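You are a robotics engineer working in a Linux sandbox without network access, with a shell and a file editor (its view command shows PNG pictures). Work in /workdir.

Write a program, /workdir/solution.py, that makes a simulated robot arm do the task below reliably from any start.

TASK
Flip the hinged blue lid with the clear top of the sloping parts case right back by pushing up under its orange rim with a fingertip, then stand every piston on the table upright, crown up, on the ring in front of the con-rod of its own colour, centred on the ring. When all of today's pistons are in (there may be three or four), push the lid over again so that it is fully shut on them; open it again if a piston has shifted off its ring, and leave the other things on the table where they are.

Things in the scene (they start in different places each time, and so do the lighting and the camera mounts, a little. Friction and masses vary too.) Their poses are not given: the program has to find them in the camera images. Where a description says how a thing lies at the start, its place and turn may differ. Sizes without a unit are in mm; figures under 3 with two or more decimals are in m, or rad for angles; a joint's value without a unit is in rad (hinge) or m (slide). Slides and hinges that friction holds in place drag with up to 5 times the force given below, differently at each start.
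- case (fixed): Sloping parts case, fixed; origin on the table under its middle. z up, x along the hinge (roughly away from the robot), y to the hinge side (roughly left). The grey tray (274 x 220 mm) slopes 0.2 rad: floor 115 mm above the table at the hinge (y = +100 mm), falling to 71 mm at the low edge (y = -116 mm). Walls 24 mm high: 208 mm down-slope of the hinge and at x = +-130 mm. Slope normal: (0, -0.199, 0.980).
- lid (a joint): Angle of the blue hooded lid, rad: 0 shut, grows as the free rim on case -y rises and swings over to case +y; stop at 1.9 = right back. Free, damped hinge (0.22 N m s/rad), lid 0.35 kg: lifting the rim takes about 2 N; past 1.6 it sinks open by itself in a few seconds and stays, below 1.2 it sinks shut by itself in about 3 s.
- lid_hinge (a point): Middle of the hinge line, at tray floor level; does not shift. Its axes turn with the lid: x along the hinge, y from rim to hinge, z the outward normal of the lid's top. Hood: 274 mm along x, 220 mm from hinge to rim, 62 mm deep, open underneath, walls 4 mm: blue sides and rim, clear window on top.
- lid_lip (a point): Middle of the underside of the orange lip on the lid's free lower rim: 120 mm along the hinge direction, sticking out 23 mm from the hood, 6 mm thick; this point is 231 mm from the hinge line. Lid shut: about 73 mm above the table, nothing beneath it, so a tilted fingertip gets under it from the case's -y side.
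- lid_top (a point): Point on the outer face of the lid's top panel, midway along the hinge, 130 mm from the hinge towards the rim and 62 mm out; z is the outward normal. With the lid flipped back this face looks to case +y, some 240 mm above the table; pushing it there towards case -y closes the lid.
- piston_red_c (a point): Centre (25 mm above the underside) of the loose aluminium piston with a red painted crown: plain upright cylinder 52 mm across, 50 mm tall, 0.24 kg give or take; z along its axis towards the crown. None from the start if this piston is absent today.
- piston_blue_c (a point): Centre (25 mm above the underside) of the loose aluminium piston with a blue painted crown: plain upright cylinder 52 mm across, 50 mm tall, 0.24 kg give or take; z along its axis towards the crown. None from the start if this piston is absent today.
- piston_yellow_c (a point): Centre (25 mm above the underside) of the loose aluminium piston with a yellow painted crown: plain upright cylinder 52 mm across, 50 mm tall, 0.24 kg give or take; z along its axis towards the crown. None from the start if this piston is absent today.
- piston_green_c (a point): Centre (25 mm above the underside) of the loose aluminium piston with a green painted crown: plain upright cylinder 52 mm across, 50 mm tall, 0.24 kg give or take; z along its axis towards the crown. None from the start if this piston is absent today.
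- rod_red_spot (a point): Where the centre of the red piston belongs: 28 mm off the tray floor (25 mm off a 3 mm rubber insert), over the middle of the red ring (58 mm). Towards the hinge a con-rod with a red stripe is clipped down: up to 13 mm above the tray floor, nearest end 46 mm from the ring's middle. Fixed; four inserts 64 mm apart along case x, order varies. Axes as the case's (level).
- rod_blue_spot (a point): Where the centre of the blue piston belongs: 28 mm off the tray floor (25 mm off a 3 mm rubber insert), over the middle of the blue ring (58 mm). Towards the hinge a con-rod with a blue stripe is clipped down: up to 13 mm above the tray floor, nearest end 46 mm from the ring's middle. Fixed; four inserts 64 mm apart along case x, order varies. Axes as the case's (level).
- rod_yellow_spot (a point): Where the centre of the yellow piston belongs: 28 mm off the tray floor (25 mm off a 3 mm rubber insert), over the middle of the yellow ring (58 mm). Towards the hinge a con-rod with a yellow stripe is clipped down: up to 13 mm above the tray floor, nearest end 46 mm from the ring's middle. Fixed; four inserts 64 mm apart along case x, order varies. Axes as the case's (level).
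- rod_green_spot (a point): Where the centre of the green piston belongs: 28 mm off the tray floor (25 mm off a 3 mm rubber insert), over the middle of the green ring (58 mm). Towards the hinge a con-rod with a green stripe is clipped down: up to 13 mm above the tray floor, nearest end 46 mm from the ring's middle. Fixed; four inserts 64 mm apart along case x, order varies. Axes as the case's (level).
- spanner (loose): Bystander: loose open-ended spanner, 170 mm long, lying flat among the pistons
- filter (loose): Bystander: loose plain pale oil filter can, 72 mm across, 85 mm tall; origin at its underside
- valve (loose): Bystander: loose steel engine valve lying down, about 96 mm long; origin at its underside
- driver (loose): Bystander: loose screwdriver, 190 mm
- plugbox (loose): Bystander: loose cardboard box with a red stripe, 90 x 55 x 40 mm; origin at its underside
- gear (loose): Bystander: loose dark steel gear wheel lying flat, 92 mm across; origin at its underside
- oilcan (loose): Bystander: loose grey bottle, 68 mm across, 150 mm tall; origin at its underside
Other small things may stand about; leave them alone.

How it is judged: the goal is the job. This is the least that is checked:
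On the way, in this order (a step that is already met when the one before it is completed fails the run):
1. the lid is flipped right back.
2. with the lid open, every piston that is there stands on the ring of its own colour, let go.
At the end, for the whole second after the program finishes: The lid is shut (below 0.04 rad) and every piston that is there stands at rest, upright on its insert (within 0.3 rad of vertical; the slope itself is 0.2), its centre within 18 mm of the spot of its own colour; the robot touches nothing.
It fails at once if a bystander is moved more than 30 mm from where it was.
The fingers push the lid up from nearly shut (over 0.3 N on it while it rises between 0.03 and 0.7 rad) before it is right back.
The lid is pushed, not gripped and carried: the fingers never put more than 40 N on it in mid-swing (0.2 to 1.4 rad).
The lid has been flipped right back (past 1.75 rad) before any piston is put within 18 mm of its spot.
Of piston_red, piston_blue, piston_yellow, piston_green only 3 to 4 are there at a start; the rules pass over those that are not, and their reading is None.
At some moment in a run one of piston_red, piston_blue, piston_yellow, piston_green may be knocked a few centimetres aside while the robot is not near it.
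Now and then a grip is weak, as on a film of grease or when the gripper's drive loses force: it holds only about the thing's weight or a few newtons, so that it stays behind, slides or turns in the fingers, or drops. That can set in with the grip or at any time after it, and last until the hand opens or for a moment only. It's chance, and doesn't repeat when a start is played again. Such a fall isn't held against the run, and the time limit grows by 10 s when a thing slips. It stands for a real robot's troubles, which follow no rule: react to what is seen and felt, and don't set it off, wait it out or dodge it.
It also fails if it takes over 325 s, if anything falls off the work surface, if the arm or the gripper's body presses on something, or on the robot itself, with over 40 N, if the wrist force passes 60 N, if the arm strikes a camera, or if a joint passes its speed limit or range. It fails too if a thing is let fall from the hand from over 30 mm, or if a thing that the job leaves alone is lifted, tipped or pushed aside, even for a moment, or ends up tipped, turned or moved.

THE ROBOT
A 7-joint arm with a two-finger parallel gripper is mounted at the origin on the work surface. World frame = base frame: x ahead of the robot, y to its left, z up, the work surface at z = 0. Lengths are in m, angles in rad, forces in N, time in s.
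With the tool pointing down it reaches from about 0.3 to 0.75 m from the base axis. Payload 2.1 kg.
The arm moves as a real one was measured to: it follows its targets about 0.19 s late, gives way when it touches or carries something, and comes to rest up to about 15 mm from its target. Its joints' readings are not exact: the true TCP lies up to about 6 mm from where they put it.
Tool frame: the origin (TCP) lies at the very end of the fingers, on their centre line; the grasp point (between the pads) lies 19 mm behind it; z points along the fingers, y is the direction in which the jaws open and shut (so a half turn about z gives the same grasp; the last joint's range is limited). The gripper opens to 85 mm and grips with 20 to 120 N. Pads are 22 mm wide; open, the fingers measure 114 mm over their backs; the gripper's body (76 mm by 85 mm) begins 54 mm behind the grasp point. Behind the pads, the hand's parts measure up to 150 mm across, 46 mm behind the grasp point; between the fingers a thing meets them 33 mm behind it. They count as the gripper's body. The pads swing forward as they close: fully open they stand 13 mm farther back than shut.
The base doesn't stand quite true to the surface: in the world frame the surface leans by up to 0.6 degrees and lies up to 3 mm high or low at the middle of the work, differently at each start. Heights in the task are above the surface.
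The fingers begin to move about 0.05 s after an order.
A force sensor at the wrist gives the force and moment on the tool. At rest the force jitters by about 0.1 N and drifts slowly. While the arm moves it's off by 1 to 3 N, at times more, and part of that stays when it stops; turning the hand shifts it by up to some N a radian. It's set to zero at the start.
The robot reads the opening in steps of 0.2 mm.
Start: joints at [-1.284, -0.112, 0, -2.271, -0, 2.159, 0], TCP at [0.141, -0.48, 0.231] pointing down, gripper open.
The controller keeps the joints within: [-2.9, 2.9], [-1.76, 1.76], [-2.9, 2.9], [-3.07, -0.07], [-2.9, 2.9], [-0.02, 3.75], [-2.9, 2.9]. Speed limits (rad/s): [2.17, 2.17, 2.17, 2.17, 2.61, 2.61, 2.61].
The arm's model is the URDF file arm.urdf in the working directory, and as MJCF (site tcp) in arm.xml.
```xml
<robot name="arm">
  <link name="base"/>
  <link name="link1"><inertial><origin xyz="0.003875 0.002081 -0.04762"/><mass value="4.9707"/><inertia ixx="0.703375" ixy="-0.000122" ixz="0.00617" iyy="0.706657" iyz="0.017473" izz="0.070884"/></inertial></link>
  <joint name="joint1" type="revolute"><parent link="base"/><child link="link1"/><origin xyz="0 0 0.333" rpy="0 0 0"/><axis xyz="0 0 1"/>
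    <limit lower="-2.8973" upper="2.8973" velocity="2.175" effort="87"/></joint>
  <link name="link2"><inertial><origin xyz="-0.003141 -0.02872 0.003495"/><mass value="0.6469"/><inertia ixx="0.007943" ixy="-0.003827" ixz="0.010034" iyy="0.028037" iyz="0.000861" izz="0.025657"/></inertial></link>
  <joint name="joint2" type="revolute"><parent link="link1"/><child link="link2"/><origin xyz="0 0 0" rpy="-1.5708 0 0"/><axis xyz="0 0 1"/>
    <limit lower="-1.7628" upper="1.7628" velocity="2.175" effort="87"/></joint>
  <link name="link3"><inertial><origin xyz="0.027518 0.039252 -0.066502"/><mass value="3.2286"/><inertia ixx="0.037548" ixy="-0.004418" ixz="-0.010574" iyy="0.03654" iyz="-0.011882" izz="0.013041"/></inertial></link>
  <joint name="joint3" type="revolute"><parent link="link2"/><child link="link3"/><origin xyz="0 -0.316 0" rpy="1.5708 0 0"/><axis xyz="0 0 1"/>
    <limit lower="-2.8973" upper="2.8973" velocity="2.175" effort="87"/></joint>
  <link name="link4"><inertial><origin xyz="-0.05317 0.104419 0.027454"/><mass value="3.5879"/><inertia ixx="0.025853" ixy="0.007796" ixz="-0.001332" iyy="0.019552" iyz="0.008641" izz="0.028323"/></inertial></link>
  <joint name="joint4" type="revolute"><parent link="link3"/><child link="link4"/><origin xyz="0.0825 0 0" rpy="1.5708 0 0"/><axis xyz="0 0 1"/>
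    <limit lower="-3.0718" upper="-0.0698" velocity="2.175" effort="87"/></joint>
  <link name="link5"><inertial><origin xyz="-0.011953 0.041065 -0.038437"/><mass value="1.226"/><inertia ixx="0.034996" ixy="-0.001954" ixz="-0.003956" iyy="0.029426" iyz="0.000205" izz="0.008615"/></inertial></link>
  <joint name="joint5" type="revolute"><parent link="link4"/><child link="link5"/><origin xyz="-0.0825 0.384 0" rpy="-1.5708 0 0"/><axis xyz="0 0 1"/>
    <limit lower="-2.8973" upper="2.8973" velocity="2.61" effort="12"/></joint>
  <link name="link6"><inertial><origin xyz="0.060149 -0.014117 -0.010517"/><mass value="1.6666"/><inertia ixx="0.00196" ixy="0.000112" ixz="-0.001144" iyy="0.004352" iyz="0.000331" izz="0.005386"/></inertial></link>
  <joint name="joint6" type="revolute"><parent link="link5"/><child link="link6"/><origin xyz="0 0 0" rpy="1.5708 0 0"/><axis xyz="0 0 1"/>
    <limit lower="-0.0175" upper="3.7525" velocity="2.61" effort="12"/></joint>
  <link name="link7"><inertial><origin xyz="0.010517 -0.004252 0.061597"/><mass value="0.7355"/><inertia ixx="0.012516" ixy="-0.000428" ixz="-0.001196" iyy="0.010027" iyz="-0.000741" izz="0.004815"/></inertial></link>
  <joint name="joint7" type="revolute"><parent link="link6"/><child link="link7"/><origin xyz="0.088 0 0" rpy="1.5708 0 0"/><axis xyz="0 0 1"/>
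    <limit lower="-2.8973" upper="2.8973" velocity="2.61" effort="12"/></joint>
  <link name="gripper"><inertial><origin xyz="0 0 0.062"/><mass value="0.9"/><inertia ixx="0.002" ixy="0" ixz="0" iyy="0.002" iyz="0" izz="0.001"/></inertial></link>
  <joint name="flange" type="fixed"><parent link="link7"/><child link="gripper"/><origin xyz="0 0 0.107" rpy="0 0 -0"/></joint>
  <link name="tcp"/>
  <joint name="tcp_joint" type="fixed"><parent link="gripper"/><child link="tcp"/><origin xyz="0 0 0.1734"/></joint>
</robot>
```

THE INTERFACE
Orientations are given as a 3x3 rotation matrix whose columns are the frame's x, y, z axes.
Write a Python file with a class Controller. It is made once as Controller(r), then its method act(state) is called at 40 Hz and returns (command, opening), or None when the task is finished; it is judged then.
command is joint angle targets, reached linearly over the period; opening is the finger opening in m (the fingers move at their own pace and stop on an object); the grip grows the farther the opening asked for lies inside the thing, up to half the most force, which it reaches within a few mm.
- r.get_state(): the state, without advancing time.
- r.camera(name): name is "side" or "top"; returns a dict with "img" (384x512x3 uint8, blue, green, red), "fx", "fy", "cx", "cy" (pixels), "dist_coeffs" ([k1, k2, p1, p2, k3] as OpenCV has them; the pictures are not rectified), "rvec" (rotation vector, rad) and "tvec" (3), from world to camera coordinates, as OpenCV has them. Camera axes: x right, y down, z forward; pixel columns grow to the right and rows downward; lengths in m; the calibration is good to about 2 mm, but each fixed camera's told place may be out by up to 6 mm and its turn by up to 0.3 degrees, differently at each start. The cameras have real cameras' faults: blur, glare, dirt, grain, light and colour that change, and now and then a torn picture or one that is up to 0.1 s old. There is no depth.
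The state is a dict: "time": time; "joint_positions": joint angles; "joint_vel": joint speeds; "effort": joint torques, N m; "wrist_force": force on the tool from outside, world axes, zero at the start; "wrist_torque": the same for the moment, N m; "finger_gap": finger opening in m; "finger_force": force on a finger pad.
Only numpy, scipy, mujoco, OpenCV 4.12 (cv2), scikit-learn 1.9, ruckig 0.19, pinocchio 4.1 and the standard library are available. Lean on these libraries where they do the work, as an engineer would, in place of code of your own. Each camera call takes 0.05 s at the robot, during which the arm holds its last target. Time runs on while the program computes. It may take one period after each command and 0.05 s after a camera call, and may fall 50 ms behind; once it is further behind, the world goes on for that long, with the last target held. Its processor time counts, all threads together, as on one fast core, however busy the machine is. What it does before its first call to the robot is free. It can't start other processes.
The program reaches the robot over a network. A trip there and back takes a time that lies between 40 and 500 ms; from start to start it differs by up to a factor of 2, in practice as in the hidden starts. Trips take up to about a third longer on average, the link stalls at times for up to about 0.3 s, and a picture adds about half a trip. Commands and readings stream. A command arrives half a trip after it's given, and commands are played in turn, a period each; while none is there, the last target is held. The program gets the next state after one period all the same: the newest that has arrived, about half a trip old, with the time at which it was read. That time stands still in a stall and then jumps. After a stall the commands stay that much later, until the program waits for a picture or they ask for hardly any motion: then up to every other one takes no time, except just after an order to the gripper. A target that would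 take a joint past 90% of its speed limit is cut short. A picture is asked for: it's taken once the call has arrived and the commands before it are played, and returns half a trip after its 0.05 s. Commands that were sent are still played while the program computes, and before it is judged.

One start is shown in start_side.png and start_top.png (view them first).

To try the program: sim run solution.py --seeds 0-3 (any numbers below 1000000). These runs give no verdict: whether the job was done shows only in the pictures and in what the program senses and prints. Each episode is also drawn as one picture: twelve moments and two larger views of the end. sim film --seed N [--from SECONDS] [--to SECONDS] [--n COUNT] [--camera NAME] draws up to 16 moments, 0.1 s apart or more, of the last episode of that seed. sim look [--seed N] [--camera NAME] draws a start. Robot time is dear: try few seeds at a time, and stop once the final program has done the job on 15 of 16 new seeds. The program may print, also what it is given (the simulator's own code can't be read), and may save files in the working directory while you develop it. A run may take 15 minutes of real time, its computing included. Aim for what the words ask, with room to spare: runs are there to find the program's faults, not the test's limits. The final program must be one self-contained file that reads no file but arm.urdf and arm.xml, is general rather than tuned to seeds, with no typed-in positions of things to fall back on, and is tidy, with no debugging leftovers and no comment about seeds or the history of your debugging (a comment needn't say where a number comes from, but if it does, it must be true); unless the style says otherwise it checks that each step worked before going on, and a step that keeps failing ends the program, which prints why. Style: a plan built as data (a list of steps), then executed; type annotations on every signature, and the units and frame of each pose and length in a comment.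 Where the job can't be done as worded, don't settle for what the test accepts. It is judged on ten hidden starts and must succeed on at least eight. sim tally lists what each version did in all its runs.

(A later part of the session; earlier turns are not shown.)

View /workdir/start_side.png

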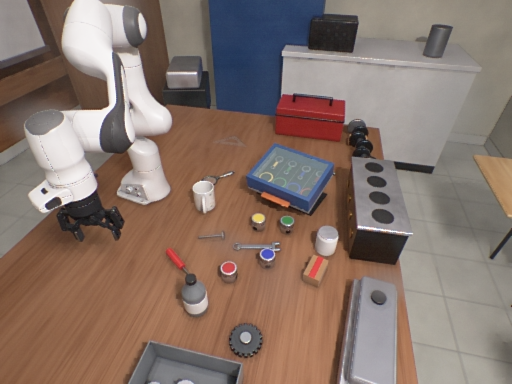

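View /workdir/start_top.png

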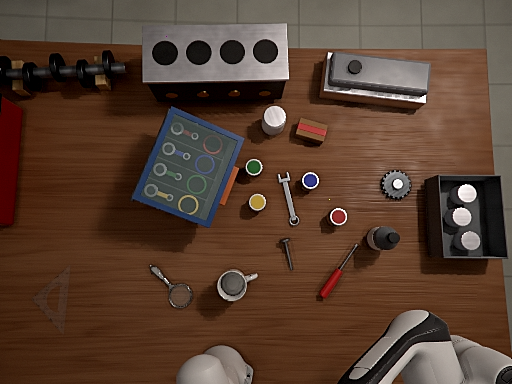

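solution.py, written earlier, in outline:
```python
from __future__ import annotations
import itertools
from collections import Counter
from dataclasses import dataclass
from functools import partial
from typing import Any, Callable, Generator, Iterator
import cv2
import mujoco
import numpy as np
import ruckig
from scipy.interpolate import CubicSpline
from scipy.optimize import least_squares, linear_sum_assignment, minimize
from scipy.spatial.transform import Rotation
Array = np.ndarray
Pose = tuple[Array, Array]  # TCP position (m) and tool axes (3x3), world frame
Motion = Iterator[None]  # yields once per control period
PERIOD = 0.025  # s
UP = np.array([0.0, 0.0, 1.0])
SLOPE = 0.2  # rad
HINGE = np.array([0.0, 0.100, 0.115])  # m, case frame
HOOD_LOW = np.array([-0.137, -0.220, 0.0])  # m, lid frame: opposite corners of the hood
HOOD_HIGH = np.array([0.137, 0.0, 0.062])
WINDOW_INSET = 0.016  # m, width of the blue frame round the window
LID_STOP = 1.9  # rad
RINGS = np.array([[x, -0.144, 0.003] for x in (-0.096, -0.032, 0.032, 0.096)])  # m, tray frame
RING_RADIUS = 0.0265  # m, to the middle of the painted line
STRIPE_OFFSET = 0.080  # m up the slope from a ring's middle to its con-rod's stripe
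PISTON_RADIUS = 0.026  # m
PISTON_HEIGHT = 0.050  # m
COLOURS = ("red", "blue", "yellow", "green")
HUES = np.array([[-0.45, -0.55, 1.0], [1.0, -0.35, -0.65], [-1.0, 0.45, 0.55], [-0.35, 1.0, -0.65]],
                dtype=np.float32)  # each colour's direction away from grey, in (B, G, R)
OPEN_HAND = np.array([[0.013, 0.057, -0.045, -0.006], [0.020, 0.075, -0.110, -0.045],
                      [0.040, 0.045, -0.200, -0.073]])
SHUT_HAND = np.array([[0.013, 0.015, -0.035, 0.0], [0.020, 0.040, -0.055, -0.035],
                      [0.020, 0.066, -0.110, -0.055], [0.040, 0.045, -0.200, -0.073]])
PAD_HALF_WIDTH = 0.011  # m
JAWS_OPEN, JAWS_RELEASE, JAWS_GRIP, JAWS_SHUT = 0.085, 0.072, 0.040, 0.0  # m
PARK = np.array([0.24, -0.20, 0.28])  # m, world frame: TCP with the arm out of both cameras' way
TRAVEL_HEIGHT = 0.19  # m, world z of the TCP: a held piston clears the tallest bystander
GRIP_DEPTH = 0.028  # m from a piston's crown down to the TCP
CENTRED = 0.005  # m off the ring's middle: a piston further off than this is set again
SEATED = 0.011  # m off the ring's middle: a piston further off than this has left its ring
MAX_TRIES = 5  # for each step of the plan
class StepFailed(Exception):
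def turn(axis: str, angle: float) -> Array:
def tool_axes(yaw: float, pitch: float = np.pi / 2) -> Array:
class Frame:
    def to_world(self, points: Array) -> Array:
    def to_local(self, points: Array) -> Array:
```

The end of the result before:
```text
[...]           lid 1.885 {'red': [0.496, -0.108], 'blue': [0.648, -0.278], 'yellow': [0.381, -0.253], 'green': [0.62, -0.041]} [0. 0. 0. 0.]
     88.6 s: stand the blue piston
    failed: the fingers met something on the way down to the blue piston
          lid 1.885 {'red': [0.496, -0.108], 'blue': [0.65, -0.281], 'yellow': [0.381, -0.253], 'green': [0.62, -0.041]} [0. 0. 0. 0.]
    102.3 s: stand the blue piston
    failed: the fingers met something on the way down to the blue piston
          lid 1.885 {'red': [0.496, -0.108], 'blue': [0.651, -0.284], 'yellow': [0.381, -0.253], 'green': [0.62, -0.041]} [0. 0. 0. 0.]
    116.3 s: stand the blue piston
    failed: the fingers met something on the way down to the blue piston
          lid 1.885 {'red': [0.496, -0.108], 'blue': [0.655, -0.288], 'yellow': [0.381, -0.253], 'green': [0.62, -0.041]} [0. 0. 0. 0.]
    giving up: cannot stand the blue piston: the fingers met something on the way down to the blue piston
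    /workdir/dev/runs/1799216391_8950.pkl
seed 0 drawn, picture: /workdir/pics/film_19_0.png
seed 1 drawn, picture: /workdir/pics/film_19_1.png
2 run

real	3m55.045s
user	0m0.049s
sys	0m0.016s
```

```bash
cd /workdir; cat > dev/lg.py <<'E'
import sys,pickle;sys.path.insert(0,'/workdir')
from solution import *
np.set_printoptions(suppress=True,linewidth=220)
log,shots,looks=pickle.load(open(sys.argv[1],'rb'));a=Arm();t0,t1=map(float,sys.argv[2:4]);k=int(sys.argv[4]) if len(sys.argv)>4 else 8
for st,g,tr,o in log[::k]:
    if t0<=st['time']<=t1:
        q=st['joint_positions'];print('%.2f'%st['time'],(a.forward(g)[0]*1e3).round(),(a.forward(q)[0]*1e3).round(1),st['wrist_force'].round(1),((g-q)*1e3).round(),(tr*1e3).round(),o,round(st['finger_gap']*1e3,1),round(st['finger_force'],1))
E
python dev/lg.py dev/runs/1799216391_8950.pkl 0 19 10;echo; python dev/lg.py dev/runs/1799216391_8950.pkl 61 72; sim film --seed 0 --from 34 --to 43 --n 12
```

```text
0.00 [ 141. -479.  230.] [ 141.2 -478.6  230.3] [0. 0. 0.] [0. 0. 0. 0. 0. 0. 0.] [0. 0. 0. 0. 0. 0. 0.] 0.085 85.3 0.0
5.57 [ 143. -478.  230.] [ 140.9 -477.8  229.4] [-0.1  0.6  0.2] [ 2.  3.  2.  6.  1. -4.  5.] [0. 0. 0. 0. 0. 0. 0.] 0.0 84.9 0.0
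5.82 [ 189. -468.  227.] [ 143.3 -476.9  228.7] [-1.5 -0.1 -0.2] [ 41.  69.  42.  89.  21. -85.  99.] [0. 0. 0. 0. 0. 0. 0.] 0.0 57.4 0.0
6.06 [ 280. -432.  220.] [ 176.5 -463.4  223.8] [-0.9 -0.6  0.9] [ 107.  164.   73.  209.   61. -184.  216.] [0. 0. 0. 0. 0. 0. 0.] 0.0 19.6 0.0
6.32 [ 371. -370.  214.] [ 261.6 -429.7  219.6] [-0.8 -0.3 -0.7] [ 138.  171.   51.  205.   94. -166.  229.] [0. 0. 0. 0. 0. 0. 0.] 0.0 0.0 0.0
6.56 [ 449. -290.  207.] [ 353.5 -374.7  211.4] [0.1 0.6 0.2] [ 146.  135.   29.  149.  132. -116.  210.] [0. 0. 0. 0. 0. 0. 0.] 0.0 0.0 0.0
6.81 [ 506. -202.  201.] [ 435.1 -297.9  203.7] [ 0.1  0.4 -2.2] [132.  90.  15.  75. 159. -55. 167.] [0. 0. 0. 0. 0. 0. 0.] 0.0 0.0 0.0
7.06 [ 542. -119.  194.] [ 496.8 -210.5  197.2] [ 1.  -0.7 -0.9] [105.  57.   8.  14. 176. -11. 111.] [0. 0. 0. 0. 0. 0. 0.] 0.0 0.0 0.0
7.31 [556. -73. 190.] [ 533.2 -123.7  186.5] [-0.4 -0.8 -0.5] [ 51.  21.   2.  -7. 131.   6.  42.] [0. 0. 0. 0. 0. 0. 0.] 0.0 0.0 0.0
7.57 [557. -70. 190.] [549.6 -61.4 179.5] [-0.2  0.7 -1.4] [-11. -12.  -7.   4.  32.   4.  -2.] [0. 0. 0. 0. 0. 0. 0.] 0.0 0.0 0.0
7.82 [557. -70. 190.] [552.  -51.8 178.9] [ 0.  -0.3 -0.1] [-21. -17.  -7.   8.   9.   2.  -8.] [0. 0. 0. 0. 0. 0. 0.] 0.0 0.0 0.0
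8.06 [557. -70. 188.] [552.3 -51.6 179.2] [ 0.  -0.2 -0.4] [-19. -13.  -8.   7.   7.   6. -12.] [0. 0. 0. 0. 0. 0. 0.] 0.0 0.0 0.0
8.32 [557. -70. 158.] [552.6 -52.8 178.7] [ 0.   0.3 -0.3] [ -1.  30. -23.  -5.  13.  50. -45.] [0. 0. 0. 0. 0. 0. 0.] 0.0 0.0 0.0
8.54 [557. -70. 111.] [550.2 -66.2 164.4] [-0.5 -0.1 -0.3] [ 26.  94. -24.  -1.  24.  94. -79.] [0. 0. 0. 0. 0. 0. 0.] 0.0 0.0 0.0
8.82 [557. -70.  91.] [546.8 -68.4 114.1] [-0.1 -1.  -1.1] [ 21.  52. -14.  20.  19.  45. -44.] [0. 0. 0. 0. 0. 0. 0.] 0.0 0.0 0.0
9.07 [557. -70.  91.] [546.6 -66.4  80.6] [-0.  -0.  -1.9] [ 3. -7. -2. 19. 10. -4. -9.] [0. 0. 0. 0. 0. 0. 0.] 0.0 0.0 0.0
9.31 [557. -70.  91.] [549.4 -67.8  80.1] [ 0.   0.2 -0.8] [  1. -11.  -1.  12.   9.  -7.  -7.] [0. 0. 0. 0. 0. 0. 0.] 0.0 0.0 0.0
9.56 [557. -70.  91.] [550.5 -68.4  80.8] [ 0.  -0.1 -0.8] [  1. -11.  -1.  10.   9.  -7.  -7.] [ 1. -9. -1.  8.  7. -5. -5.] 0.0 0.0 0.0
9.81 [557. -70.  91.] [565.3 -73.2  95.6] [ 0.8 -1.   0.7] [ -2.   2.  -1. -15.   1.  -7.   1.] [ 1. -9. -1.  8.  7. -5. -5.] 0.0 0.0 0.0
10.06 [557. -70.  91.] [569.1 -73.9 102.8] [-0.2 -0.1 -1.4] [ -4.  14.  -1. -18.   1.  -6.   1.] [ -2.   2.  -1.  -6.   8. -10.  -5.] 0.0 0.0 0.0
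10.31 [557. -70.  91.] [557.6 -72.2  94. ] [ 1.3 -0.8  0. ] [-4.  8.  7.  0.  1.  1. -1.] [ -2.   2.  -1.  -6.   8. -10.  -5.] 0.0 0.0 0.0
10.56 [557. -70.  91.] [540.2 -71.   72.2] [-0.5 -0.3 -2.1] [  4. -20.  14.  24.   0.   2.  -1.] [ -2.   2.  -1.  -6.   8. -10.  -5.] 0.0 0.0 0.0
10.81 [557. -70.  91.] [540.6 -70.7  72.3] [-3.3 -0.6 -3.5] [  4. -21.  14.  23.  -1.   2.  -1.] [  1. -15.  10.  12.   8.  -9.  -6.] 0.0 0.0 0.0
11.06 [557. -70.  91.] [573.8 -57.  107.5] [-0.1  0.6  1.3] [-11.  11. -21. -25.  -5.   2.  13.] [  1. -15.  10.  12.   8.  -9.  -6.] 0.0 0.0 0.0
11.32 [557. -70.  91.] [577.2 -54.  115.1] [ 0.  -0.2 -0.7] [-18.  25. -22. -26.  -5.   2.  13.] [-14.   5.  -8.  -8.   4.  -8.   5.] 0.0 0.0 0.0
11.57 [557. -70.  91.] [550.9 -75.5  88.1] [-1.4 -1.4 -2.1] [ -4.   6.  18.  12.   0.   2. -15.] [-14.   5.  -8.  -8.   4.  -8.   5.] 0.0 0.0 0.0
11.81 [557. -69.  91.] [534.  -91.6  66.2] [-0.8 -0.9 -2. ] [ 30. -28.  28.  24.   0.   2. -14.] [-14.   5.  -8.  -8.   4.  -8.   5.] 0.0 0.0 0.0
12.06 [557. -65.  87.] [534.7 -88.7  66.6] [-0.  -0.3 -0.6] [ 32. -25.  27.  17.   6.  13. -17.] [-14.   5.  -8.  -8.   4.  -8.   5.] 0.0 0.0 0.0
12.31 [557. -55.  77.] [536.9 -78.3  67.3] [ 0.1 -0.5 -0.7] [ 33. -16.  24.   1.  17.  41. -24.] [-14.   5.  -8.  -8.   4.  -8.   5.] 0.0 0.0 0.0
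12.54 [557. -45.  66.] [541.9 -58.7  66.2] [-0.2 -0.  -0. ] [ 21.  -6.  17.  -9.  23.  55. -29.] [-14.   5.  -8.  -8.   4.  -8.   5.] 0.0 0.0 0.0
12.81 [556. -34.  56.] [542.  -40.4  57.6] [-0.1  0.3 -0.9] [ 19.  -1.   7.  -2.  24.  53. -27.] [-14.   5.  -8.  -8.   4.  -8.   5.] 0.0 0.0 0.0
13.07 [556. -27.  49.] [541.1 -28.8  46.5] [-0.  -0.1 -0.6] [ 13.  -5.   4.   5.  18.  41. -23.] [-14.   5.  -8.  -8.   4.  -8.   5.] 0.0 0.0 0.0
13.29 [556. -27.  49.] [540.3 -21.4  38.6] [ 0.3  0.5 -0.8] [  3. -15.   3.  13.   9.  22. -17.] [-14.   5.  -8.  -8.   4.  -8.   5.] 0.0 0.0 0.0
13.56 [556. -27.  49.] [540.2 -19.1  36.3] [ 0.2 -0.1 -0.4] [ -1. -18.   2.  15.   6.  16. -15.] [-14.   5.  -8.  -8.   4.  -8.   5.] 0.0 0.0 0.0
13.81 [556. -27.  49.] [540.3 -19.1  36.2] [ 0.2 -0.1 -0.7] [ -1. -18.   2.  15.   5.  16. -15.] [-15.  -9.  -6.   4.   8.   5.  -8.] 0.0 0.0 0.0
14.06 [556. -27.  49.] [564.  -31.3  50.7] [ 1.  -0.7 -0.1] [ -1.  -4.   2. -16.  -1.  -5.  -0.] [-15.  -9.  -6.   4.   8.   5.  -8.] 0.0 0.0 0.0
14.32 [556. -27.  49.] [572.8 -35.8  63.5] [-0.3 -0.  -0.9] [ -1.  16.   2. -25.  -1.  -5.  -0.] [-16.   3.  -4. -16.   7.   1.  -8.] 0.0 0.0 0.0
14.57 [556. -27.  49.] [561.8 -30.3  55.7] [-0.3  0.6 -0.3] [-1. 12.  2. -5. -1. -1. -0.] [-16.   3.  -4. -16.   7.   1.  -8.] 0.0 0.0 0.0
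14.81 [556. -27.  49.] [536.  -17.7  29.7] [-0.4 -0.1 -2.2] [ -1. -21.   2.  31.  -1.  -0.   5.] [-16.   3.  -4. -16.   7.   1.  -8.] 0.0 0.0 0.0
15.06 [556. -27.  49.] [535.9 -17.6  29. ] [-2.7  1.4 -3. ] [ -1. -23.   2.  30.  -1.  -1.   5.] [-16. -15.  -3.   9.   6.   1.  -4.] 0.0 0.0 0.0
15.31 [556. -27.  49.] [569.7 -35.4  60.6] [ 0.5 -0.4 -0.3] [  2.  11.   2. -23.  -1.  -1.  -1.] [-16. -15.  -3.   9.   6.   1.  -4.] 0.0 0.0 0.0
15.53 [556. -27.  49.] [573.2 -37.5  67.8] [-0.2 -0.3 -0.9] [  2.  24.   2. -24.  -1.  -1.  -2.] [-14.   4.  -2. -10.   5.   0.  -6.] 0.0 0.0 0.0
15.81 [556. -27.  49.] [550.8 -23.4  49. ] [-0.4  0.6 -2.6] [ 1.  7. -2. 13. -1.  6. -2.] [-14.   4.  -2. -10.   5.   0.  -6.] 0.0 0.0 0.0
16.04 [556. -27.  49.] [536.2 -13.1  30.6] [-0.9 -0.3 -1.7] [ -1. -24.  -4.  28.  -1.   6.  -2.] [-14.   4.  -2. -10.   5.   0.  -6.] 0.0 0.0 0.0
16.31 [556. -23.  49.] [536.3 -13.1  30.6] [-0.4 -0.4 -0.4] [  4. -28.  -2.  21.   3.  11.  -1.] [-14.   4.  -2. -10.   5.   0.  -6.] 0.0 0.0 0.0
16.57 [556. -15.  49.] [541.3 -14.3  33.8] [-0.7 -0.3 -1.7] [ 14. -30.  -1.   3.  12.  18.   1.] [-14.   4.  -2. -10.   5.   0.  -6.] 0.0 0.0 0.0
16.81 [556. -11.  49.] [548.5 -12.1  42.9] [-4.7 -5.8 -2.6] [ 13. -16.  -3.  -3.   8.  17.   0.] [-14.   4.  -2. -10.   5.   0.  -6.] 0.0 0.0 3.1
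17.06 [556. -12.  55.] [548.9 -11.5  41.7] [-1.  -3.1 -0.9] [ 13. -31.  -7.  -3.   4.   1.   8.] [-14.   4.  -2. -10.   5.   0.  -6.] 0.0 0.0 1.0
17.31 [556. -14.  78.] [548.5 -12.5  41.9] [ 0.2  0.1 -1.6] [ 23. -85. -17. -14.  -6. -23.  34.] [-14.   4.  -2. -10.   5.   0.  -6.] 0.0 -0.0 0.0
17.56 [556. -14. 105.] [549.  -19.6  53.2] [-0.3  0.2 -3.9] [  35. -115.  -16.  -16.  -15.  -42.   56.] [-14.   4.  -2. -10.   5.   0.  -6.] 0.0 0.0 0.8
17.81 [556. -11. 130.] [549.5 -22.8  78.2] [-0.9 -1.8 -3.1] [  38. -113.  -11.  -14.  -13.  -42.   61.] [-14.   4.  -2. -10.   5.   0.  -6.] 0.0 0.0 1.3
18.07 [555.  -5. 156.] [549.8 -23.2 106.6] [-0.3 -2.2 -2.2] [  42. -103.   -6.   -9.  -10.  -38.   63.] [-14.   4.  -2. -10.   5.   0.  -6.] 0.0 0.0 1.6
18.31 [555.   4. 180.] [549.9 -20.7 131.6] [-0.8 -3.9 -2.7] [ 48. -99.  -2.  -6.  -8. -34.  69.] [-14.   4.  -2. -10.   5.   0.  -6.] 0.0 0.0 1.9
18.57 [554.  15. 202.] [549.9 -15.2 157.6] [-2.  -5.9 -0.9] [ 53. -89.   3.  -3.  -5. -27.  71.] [-14.   4.  -2. -10.   5.   0.  -6.] 0.0 0.0 2.1
18.81 [554.  29. 223.] [549.8  -7.5 181.4] [-1.4 -6.6 -0.2] [ 59. -82.   8.  -0.  -3. -21.  76.] [-14.   4.  -2. -10.   5.   0.  -6.] 0.0 0.0 2.3

61.02 [ 240. -200.  280.] [ 232.7 -199.9  277.5] [ 0.5  1.5 -0. ] [ 9.  7. 12.  5. -2. 14. -6.] [0. 0. 0. 0. 0. 0. 0.] 0.0 0.0 0.0
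62.62 [ 240. -200.  280.] [ 233.  -199.9  276.8] [0.  1.1 0.2] [ 9.  8. 12.  7. -2. 12. -3.] [0. 0. 0. 0. 0. 0. 0.] 0.085 84.9 0.0
62.83 [ 255. -203.  277.] [ 233.1 -200.   276.9] [ 0.2  1.2 -0. ] [21. 63. 16. 30. 11. 44. -2.] [0. 0. 0. 0. 0. 0. 0.] 0.085 84.9 0.0
63.03 [ 295. -211.  268.] [ 241.2 -201.3  277. ] [-1.2  0.5  0. ] [ 40. 200.  25.  97.  46.  98.  -3.] [0. 0. 0. 0. 0. 0. 0.] 0.085 84.9 0.0
63.23 [ 341. -220.  258.] [ 268.2 -199.8  276.6] [ 0.5  1.3 -0.1] [ 35. 303.  21. 167.  73. 109. -14.] [0. 0. 0. 0. 0. 0. 0.] 0.085 84.9 0.0
63.42 [ 387. -228.  248.] [ 308.6 -203.8  270.1] [-0.4  1.3 -0.1] [ 19. 323.  25. 209.  83.  77. -30.] [0. 0. 0. 0. 0. 0. 0.] 0.085 84.9 0.0
63.63 [ 432. -235.  238.] [ 359.1 -211.4  257.9] [-0.1  1.3  1.3] [ -3. 283.  28. 220.  77.  34. -38.] [0. 0. 0. 0. 0. 0. 0.] 0.085 84.9 0.0
63.83 [ 477. -243.  228.] [ 403.1 -218.1  246.8] [1.  2.9 0.4] [-17. 268.  32. 242.  69.   4. -38.] [0. 0. 0. 0. 0. 0. 0.] 0.085 84.9 0.0
64.03 [ 521. -251.  218.] [ 447.  -226.   236.1] [1.5 2.8 0.2] [-28. 257.  38. 264.  56. -24. -34.] [0. 0. 0. 0. 0. 0. 0.] 0.085 84.9 0.0
64.22 [ 565. -258.  208.] [ 486.3 -238.9  224.4] [-0.1  0.8  0.1] [-30. 254.  48. 295.  41. -50. -26.] [0. 0. 0. 0. 0. 0. 0.] 0.085 84.9 0.0
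64.42 [ 609. -265.  198.] [ 529.2 -247.7  211.7] [-0.6  1.4  0.6] [-30. 257.  45. 337.  26. -89. -18.] [0. 0. 0. 0. 0. 0. 0.] 0.085 84.9 0.0
64.62 [ 639. -271.  191.] [ 572.6 -254.   200.8] [1.4 1.5 0. ] [ -26.  226.   34.  322.   14. -102.  -14.] [0. 0. 0. 0. 0. 0. 0.] 0.085 84.9 0.0
64.83 [ 646. -272.  190.] [ 613.9 -261.   190.1] [0.8 2.7 2.1] [-17. 113.  15. 178.   6. -68. -13.] [0. 0. 0. 0. 0. 0. 0.] 0.085 84.9 0.0
65.03 [ 646. -272.  190.] [ 636.8 -266.6  180.9] [ 1.4  0.8 -0. ] [-10.  25.   6.  64.   3. -37. -13.] [0. 0. 0. 0. 0. 0. 0.] 0.085 84.9 0.0
65.22 [ 646. -272.  190.] [ 642.3 -269.5  179.2] [ 0.7  1.3 -0.3] [ -7.   1.   4.  29.   2. -25. -13.] [0. 0. 0. 0. 0. 0. 0.] 0.085 84.9 0.0
65.42 [ 646. -272.  188.] [ 643.2 -270.3  181.6] [0.5 1.4 0.1] [ -6.   2.   5.  19.   2. -14. -13.] [0. 0. 0. 0. 0. 0. 0.] 0.085 84.9 0.0
65.62 [ 646. -272.  167.] [ 643.3 -270.2  181.8] [0.5 1.7 0.7] [ -9.  21.  10.  -6.   2.  30. -13.] [0. 0. 0. 0. 0. 0. 0.] 0.085 84.9 0.0
65.83 [ 646. -272.  128.] [ 639.5 -268.9  169.7] [-0.5  1.4  1. ] [-14.  51.  17. -31.   2. 103. -14.] [0. 0. 0. 0. 0. 0. 0.] 0.085 84.9 0.0
66.03 [ 646. -272.   91.] [ 638.  -268.3  141.1] [0.1 0.4 0.8] [-15.  70.  18. -25.   3. 123. -14.] [0. 0. 0. 0. 0. 0. 0.] 0.085 84.9 0.0
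66.21 [ 646. -272.   73.] [ 636.7 -267.9  102.9] [-0.5  1.5 -0.9] [-12.  50.  13.  -3.   3.  84. -13.] [0. 0. 0. 0. 0. 0. 0.] 0.085 84.9 0.0
66.42 [ 646. -272.   72.] [ 635.1 -267.6   65. ] [ 1.2  1.9 -0.4] [ -7.  -1.   6.  11.   3.  22. -12.] [0. 0. 0. 0. 0. 0. 0.] 0.085 84.9 0.0
66.62 [ 646. -272.   72.] [ 635.  -267.9   53.8] [ 0.4  1.6 -0.5] [ -5. -19.   4.  11.   3.   4. -12.] [0. 0. 0. 0. 0. 0. 0.] 0.085 84.9 0.0
66.82 [ 646. -272.   72.] [ 635.6 -268.1   54. ] [0.1 1.6 0. ] [ -5. -19.   4.  11.   3.   2. -12.] [ -4. -15.   3.   9.   2.   2. -10.] 0.085 84.9 0.0
67.03 [ 646. -272.   72.] [ 639.2 -269.5   56.7] [-2.   1.5 -3.6] [ -4. -18.   4.   8.   3.  -5. -10.] [ -4. -15.   3.   9.   2.   2. -10.] 0.085 84.9 0.0
67.22 [ 646. -272.   72.] [ 661.6 -277.8   90.4] [1.4 0.5 1.5] [ -2.   9.   2. -24.   1. -14.  -5.] [ -4. -15.   3.   9.   2.   2. -10.] 0.085 84.9 0.0
67.43 [ 646. -272.   72.] [ 665.2 -279.3  101.6] [ 0.4  1.  -0.5] [ -1.  24.   2. -25.   0. -14.  -3.] [ -5.   4.   4. -11.   3.  -9. -12.] 0.085 84.9 0.0
67.62 [ 646. -272.   72.] [ 661.7 -277.6   98.1] [1.8 1.1 5.7] [ -1.  23.   1. -20.   0.  -7.  -3.] [ -5.   4.   4. -11.   3.  -9. -12.] 0.085 84.9 0.0
67.83 [ 646. -272.   72.] [ 628.4 -264.2   51.9] [-0.4  1.5 -1.4] [  0. -11.  -1.  26.  -1.  13.   0.] [ -5.   4.   4. -11.   3.  -9. -12.] 0.085 84.9 0.0
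68.03 [ 646. -272.   72.] [ 622.7 -262.1   39.4] [ 0.6  1.2 -0.1] [  0. -28.  -1.  29.  -1.  13.   1.] [ -5. -19.   4.  12.   2.   1. -12.] 0.085 84.9 0.0
68.22 [ 646. -272.   72.] [ 632.7 -266.4   47.2] [ 0.1  0.8 -3.4] [  1. -25.  -1.  18.  -1.  -3.   1.] [ -5. -19.   4.  12.   2.   1. -12.] 0.085 84.9 0.0
68.43 [ 646. -272.   72.] [ 664.6 -280.8   98.5] [1.6 1.4 1.8] [  4.  18.  -1. -28.  -1. -15.   1.] [ -5. -19.   4.  12.   2.   1. -12.] 0.085 84.9 0.0
68.61 [ 646. -272.   72.] [ 667.3 -282.4  108.3] [0.7 1.4 0.2] [  5.  31.  -1. -28.  -1. -15.   1.] [ -1.   6.   3. -11.   2. -11. -11.] 0.085 84.9 0.0
68.83 [ 646. -272.   72.] [ 657.5 -276.9   98.1] [ 0.9 -1.   4.8] [  4.  28.  -2. -15.  -1.   3.   2.] [ -1.   6.   3. -11.   2. -11. -11.] 0.085 84.9 0.0
69.02 [ 646. -272.   72.] [ 629.4 -255.7   48.4] [ 0.   1.8 -1.8] [ -8. -15.  -5.  28.  -1.  15.   2.] [ -1.   6.   3. -11.   2. -11. -11.] 0.085 84.9 0.0
69.43 [ 646. -272.   72.] [ 628.4 -254.    42.8] [0.  1.1 0.7] [-11. -24.  -4.  26.   1.  15.   2.] [ -1.   6.   3. -11.   2. -11. -11.] 0.085 84.9 0.0
69.64 [ 646. -272.   66.] [ 628.4 -254.    42.8] [0.3 0.8 0.6] [-12. -16.  -3.  25.   1.  24.   2.] [ -1.   6.   3. -11.   2. -11. -11.] 0.085 84.9 0.0
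69.84 [ 646. -272.   55.] [ 629.3 -254.3   43.1] [0.2 1.3 0. ] [-14.   2.  -1.  24.   1.  39.   2.] [ -1.   6.   3. -11.   2. -11. -11.] 0.085 84.9 0.0
70.03 [ 646. -272.   45.] [ 630.3 -254.5   40.8] [-1.3  2.8  8.9] [-15.  15.   0.  24.   2.  48.   2.] [ -1.   6.   3. -11.   2. -11. -11.] 0.085 84.9 5.5
70.24 [ 646. -272.   50.] [ 631.1 -258.8   40.5] [-1.1  3.1  9.5] [-10.   4.   1.  24.   1.  30.   2.] [ -1.   6.   3. -11.   2. -11. -11.] 0.085 84.9 4.6
70.44 [ 646. -272.   72.] [ 630.6 -262.9   40.9] [0.2 2.2 2.5] [ -5. -31.   1.  25.  -4. -10.   5.] [ -1.   6.   3. -11.   2. -11. -11.] 0.085 84.9 1.3
70.63 [ 646. -272.  102.] [ 631.8 -263.8   43.4] [-0.   1.4 -1.3] [ -5. -72.   2.  33.  -9. -63.   8.] [ -1.   6.   3. -11.   2. -11. -11.] 0.085 84.9 0.0
70.83 [ 646. -272.  132.] [ 642.5 -268.4   68.4] [ 1.4  1.3 -1. ] [  -5.  -85.    3.   29.  -14. -100.   11.] [ -1.   6.   3. -11.   2. -11. -11.] 0.085 84.9 0.0
71.03 [ 646. -272.  162.] [ 646.7 -269.7  108.9] [0.2 1.2 0.3] [ -6. -66.   5.  34. -18. -96.  14.] [ -1.   6.   3. -11.   2. -11. -11.] 0.085 84.9 0.0
71.24 [ 646. -272.  189.] [ 645.6 -269.6  141.9] [-0.5  0.5 -0.6] [ -7. -47.   7.  48. -17. -91.  16.] [ -1.   6.   3. -11.   2. -11. -11.] 0.085 84.9 0.0
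71.42 [ 646. -272.  200.] [ 644.9 -269.7  166.7] [ 0.3  1.3 -0.5] [ -7. -28.   8.  41. -15. -64.  16.] [ -1.   6.   3. -11.   2. -11. -11.] 0.085 84.9 0.0
71.64 [ 646. -272.  200.] [ 644.4 -269.8  192.2] [1.3 1.7 1.2] [ -5.  -2.   7.  17. -12. -16.  14.] [ -1.   6.   3. -11.   2. -11. -11.] 0.085 84.9 0.0
71.84 [ 646. -272.  200.] [ 644.1 -269.8  197.8] [0.8 1.6 0.2] [ -5.   4.   7.  11. -11.  -4.  13.] [ -1.   6.   3. -11.   2. -11. -11.] 0.085 84.9 0.0
picture: /workdir/pics/part_0_0.png
```

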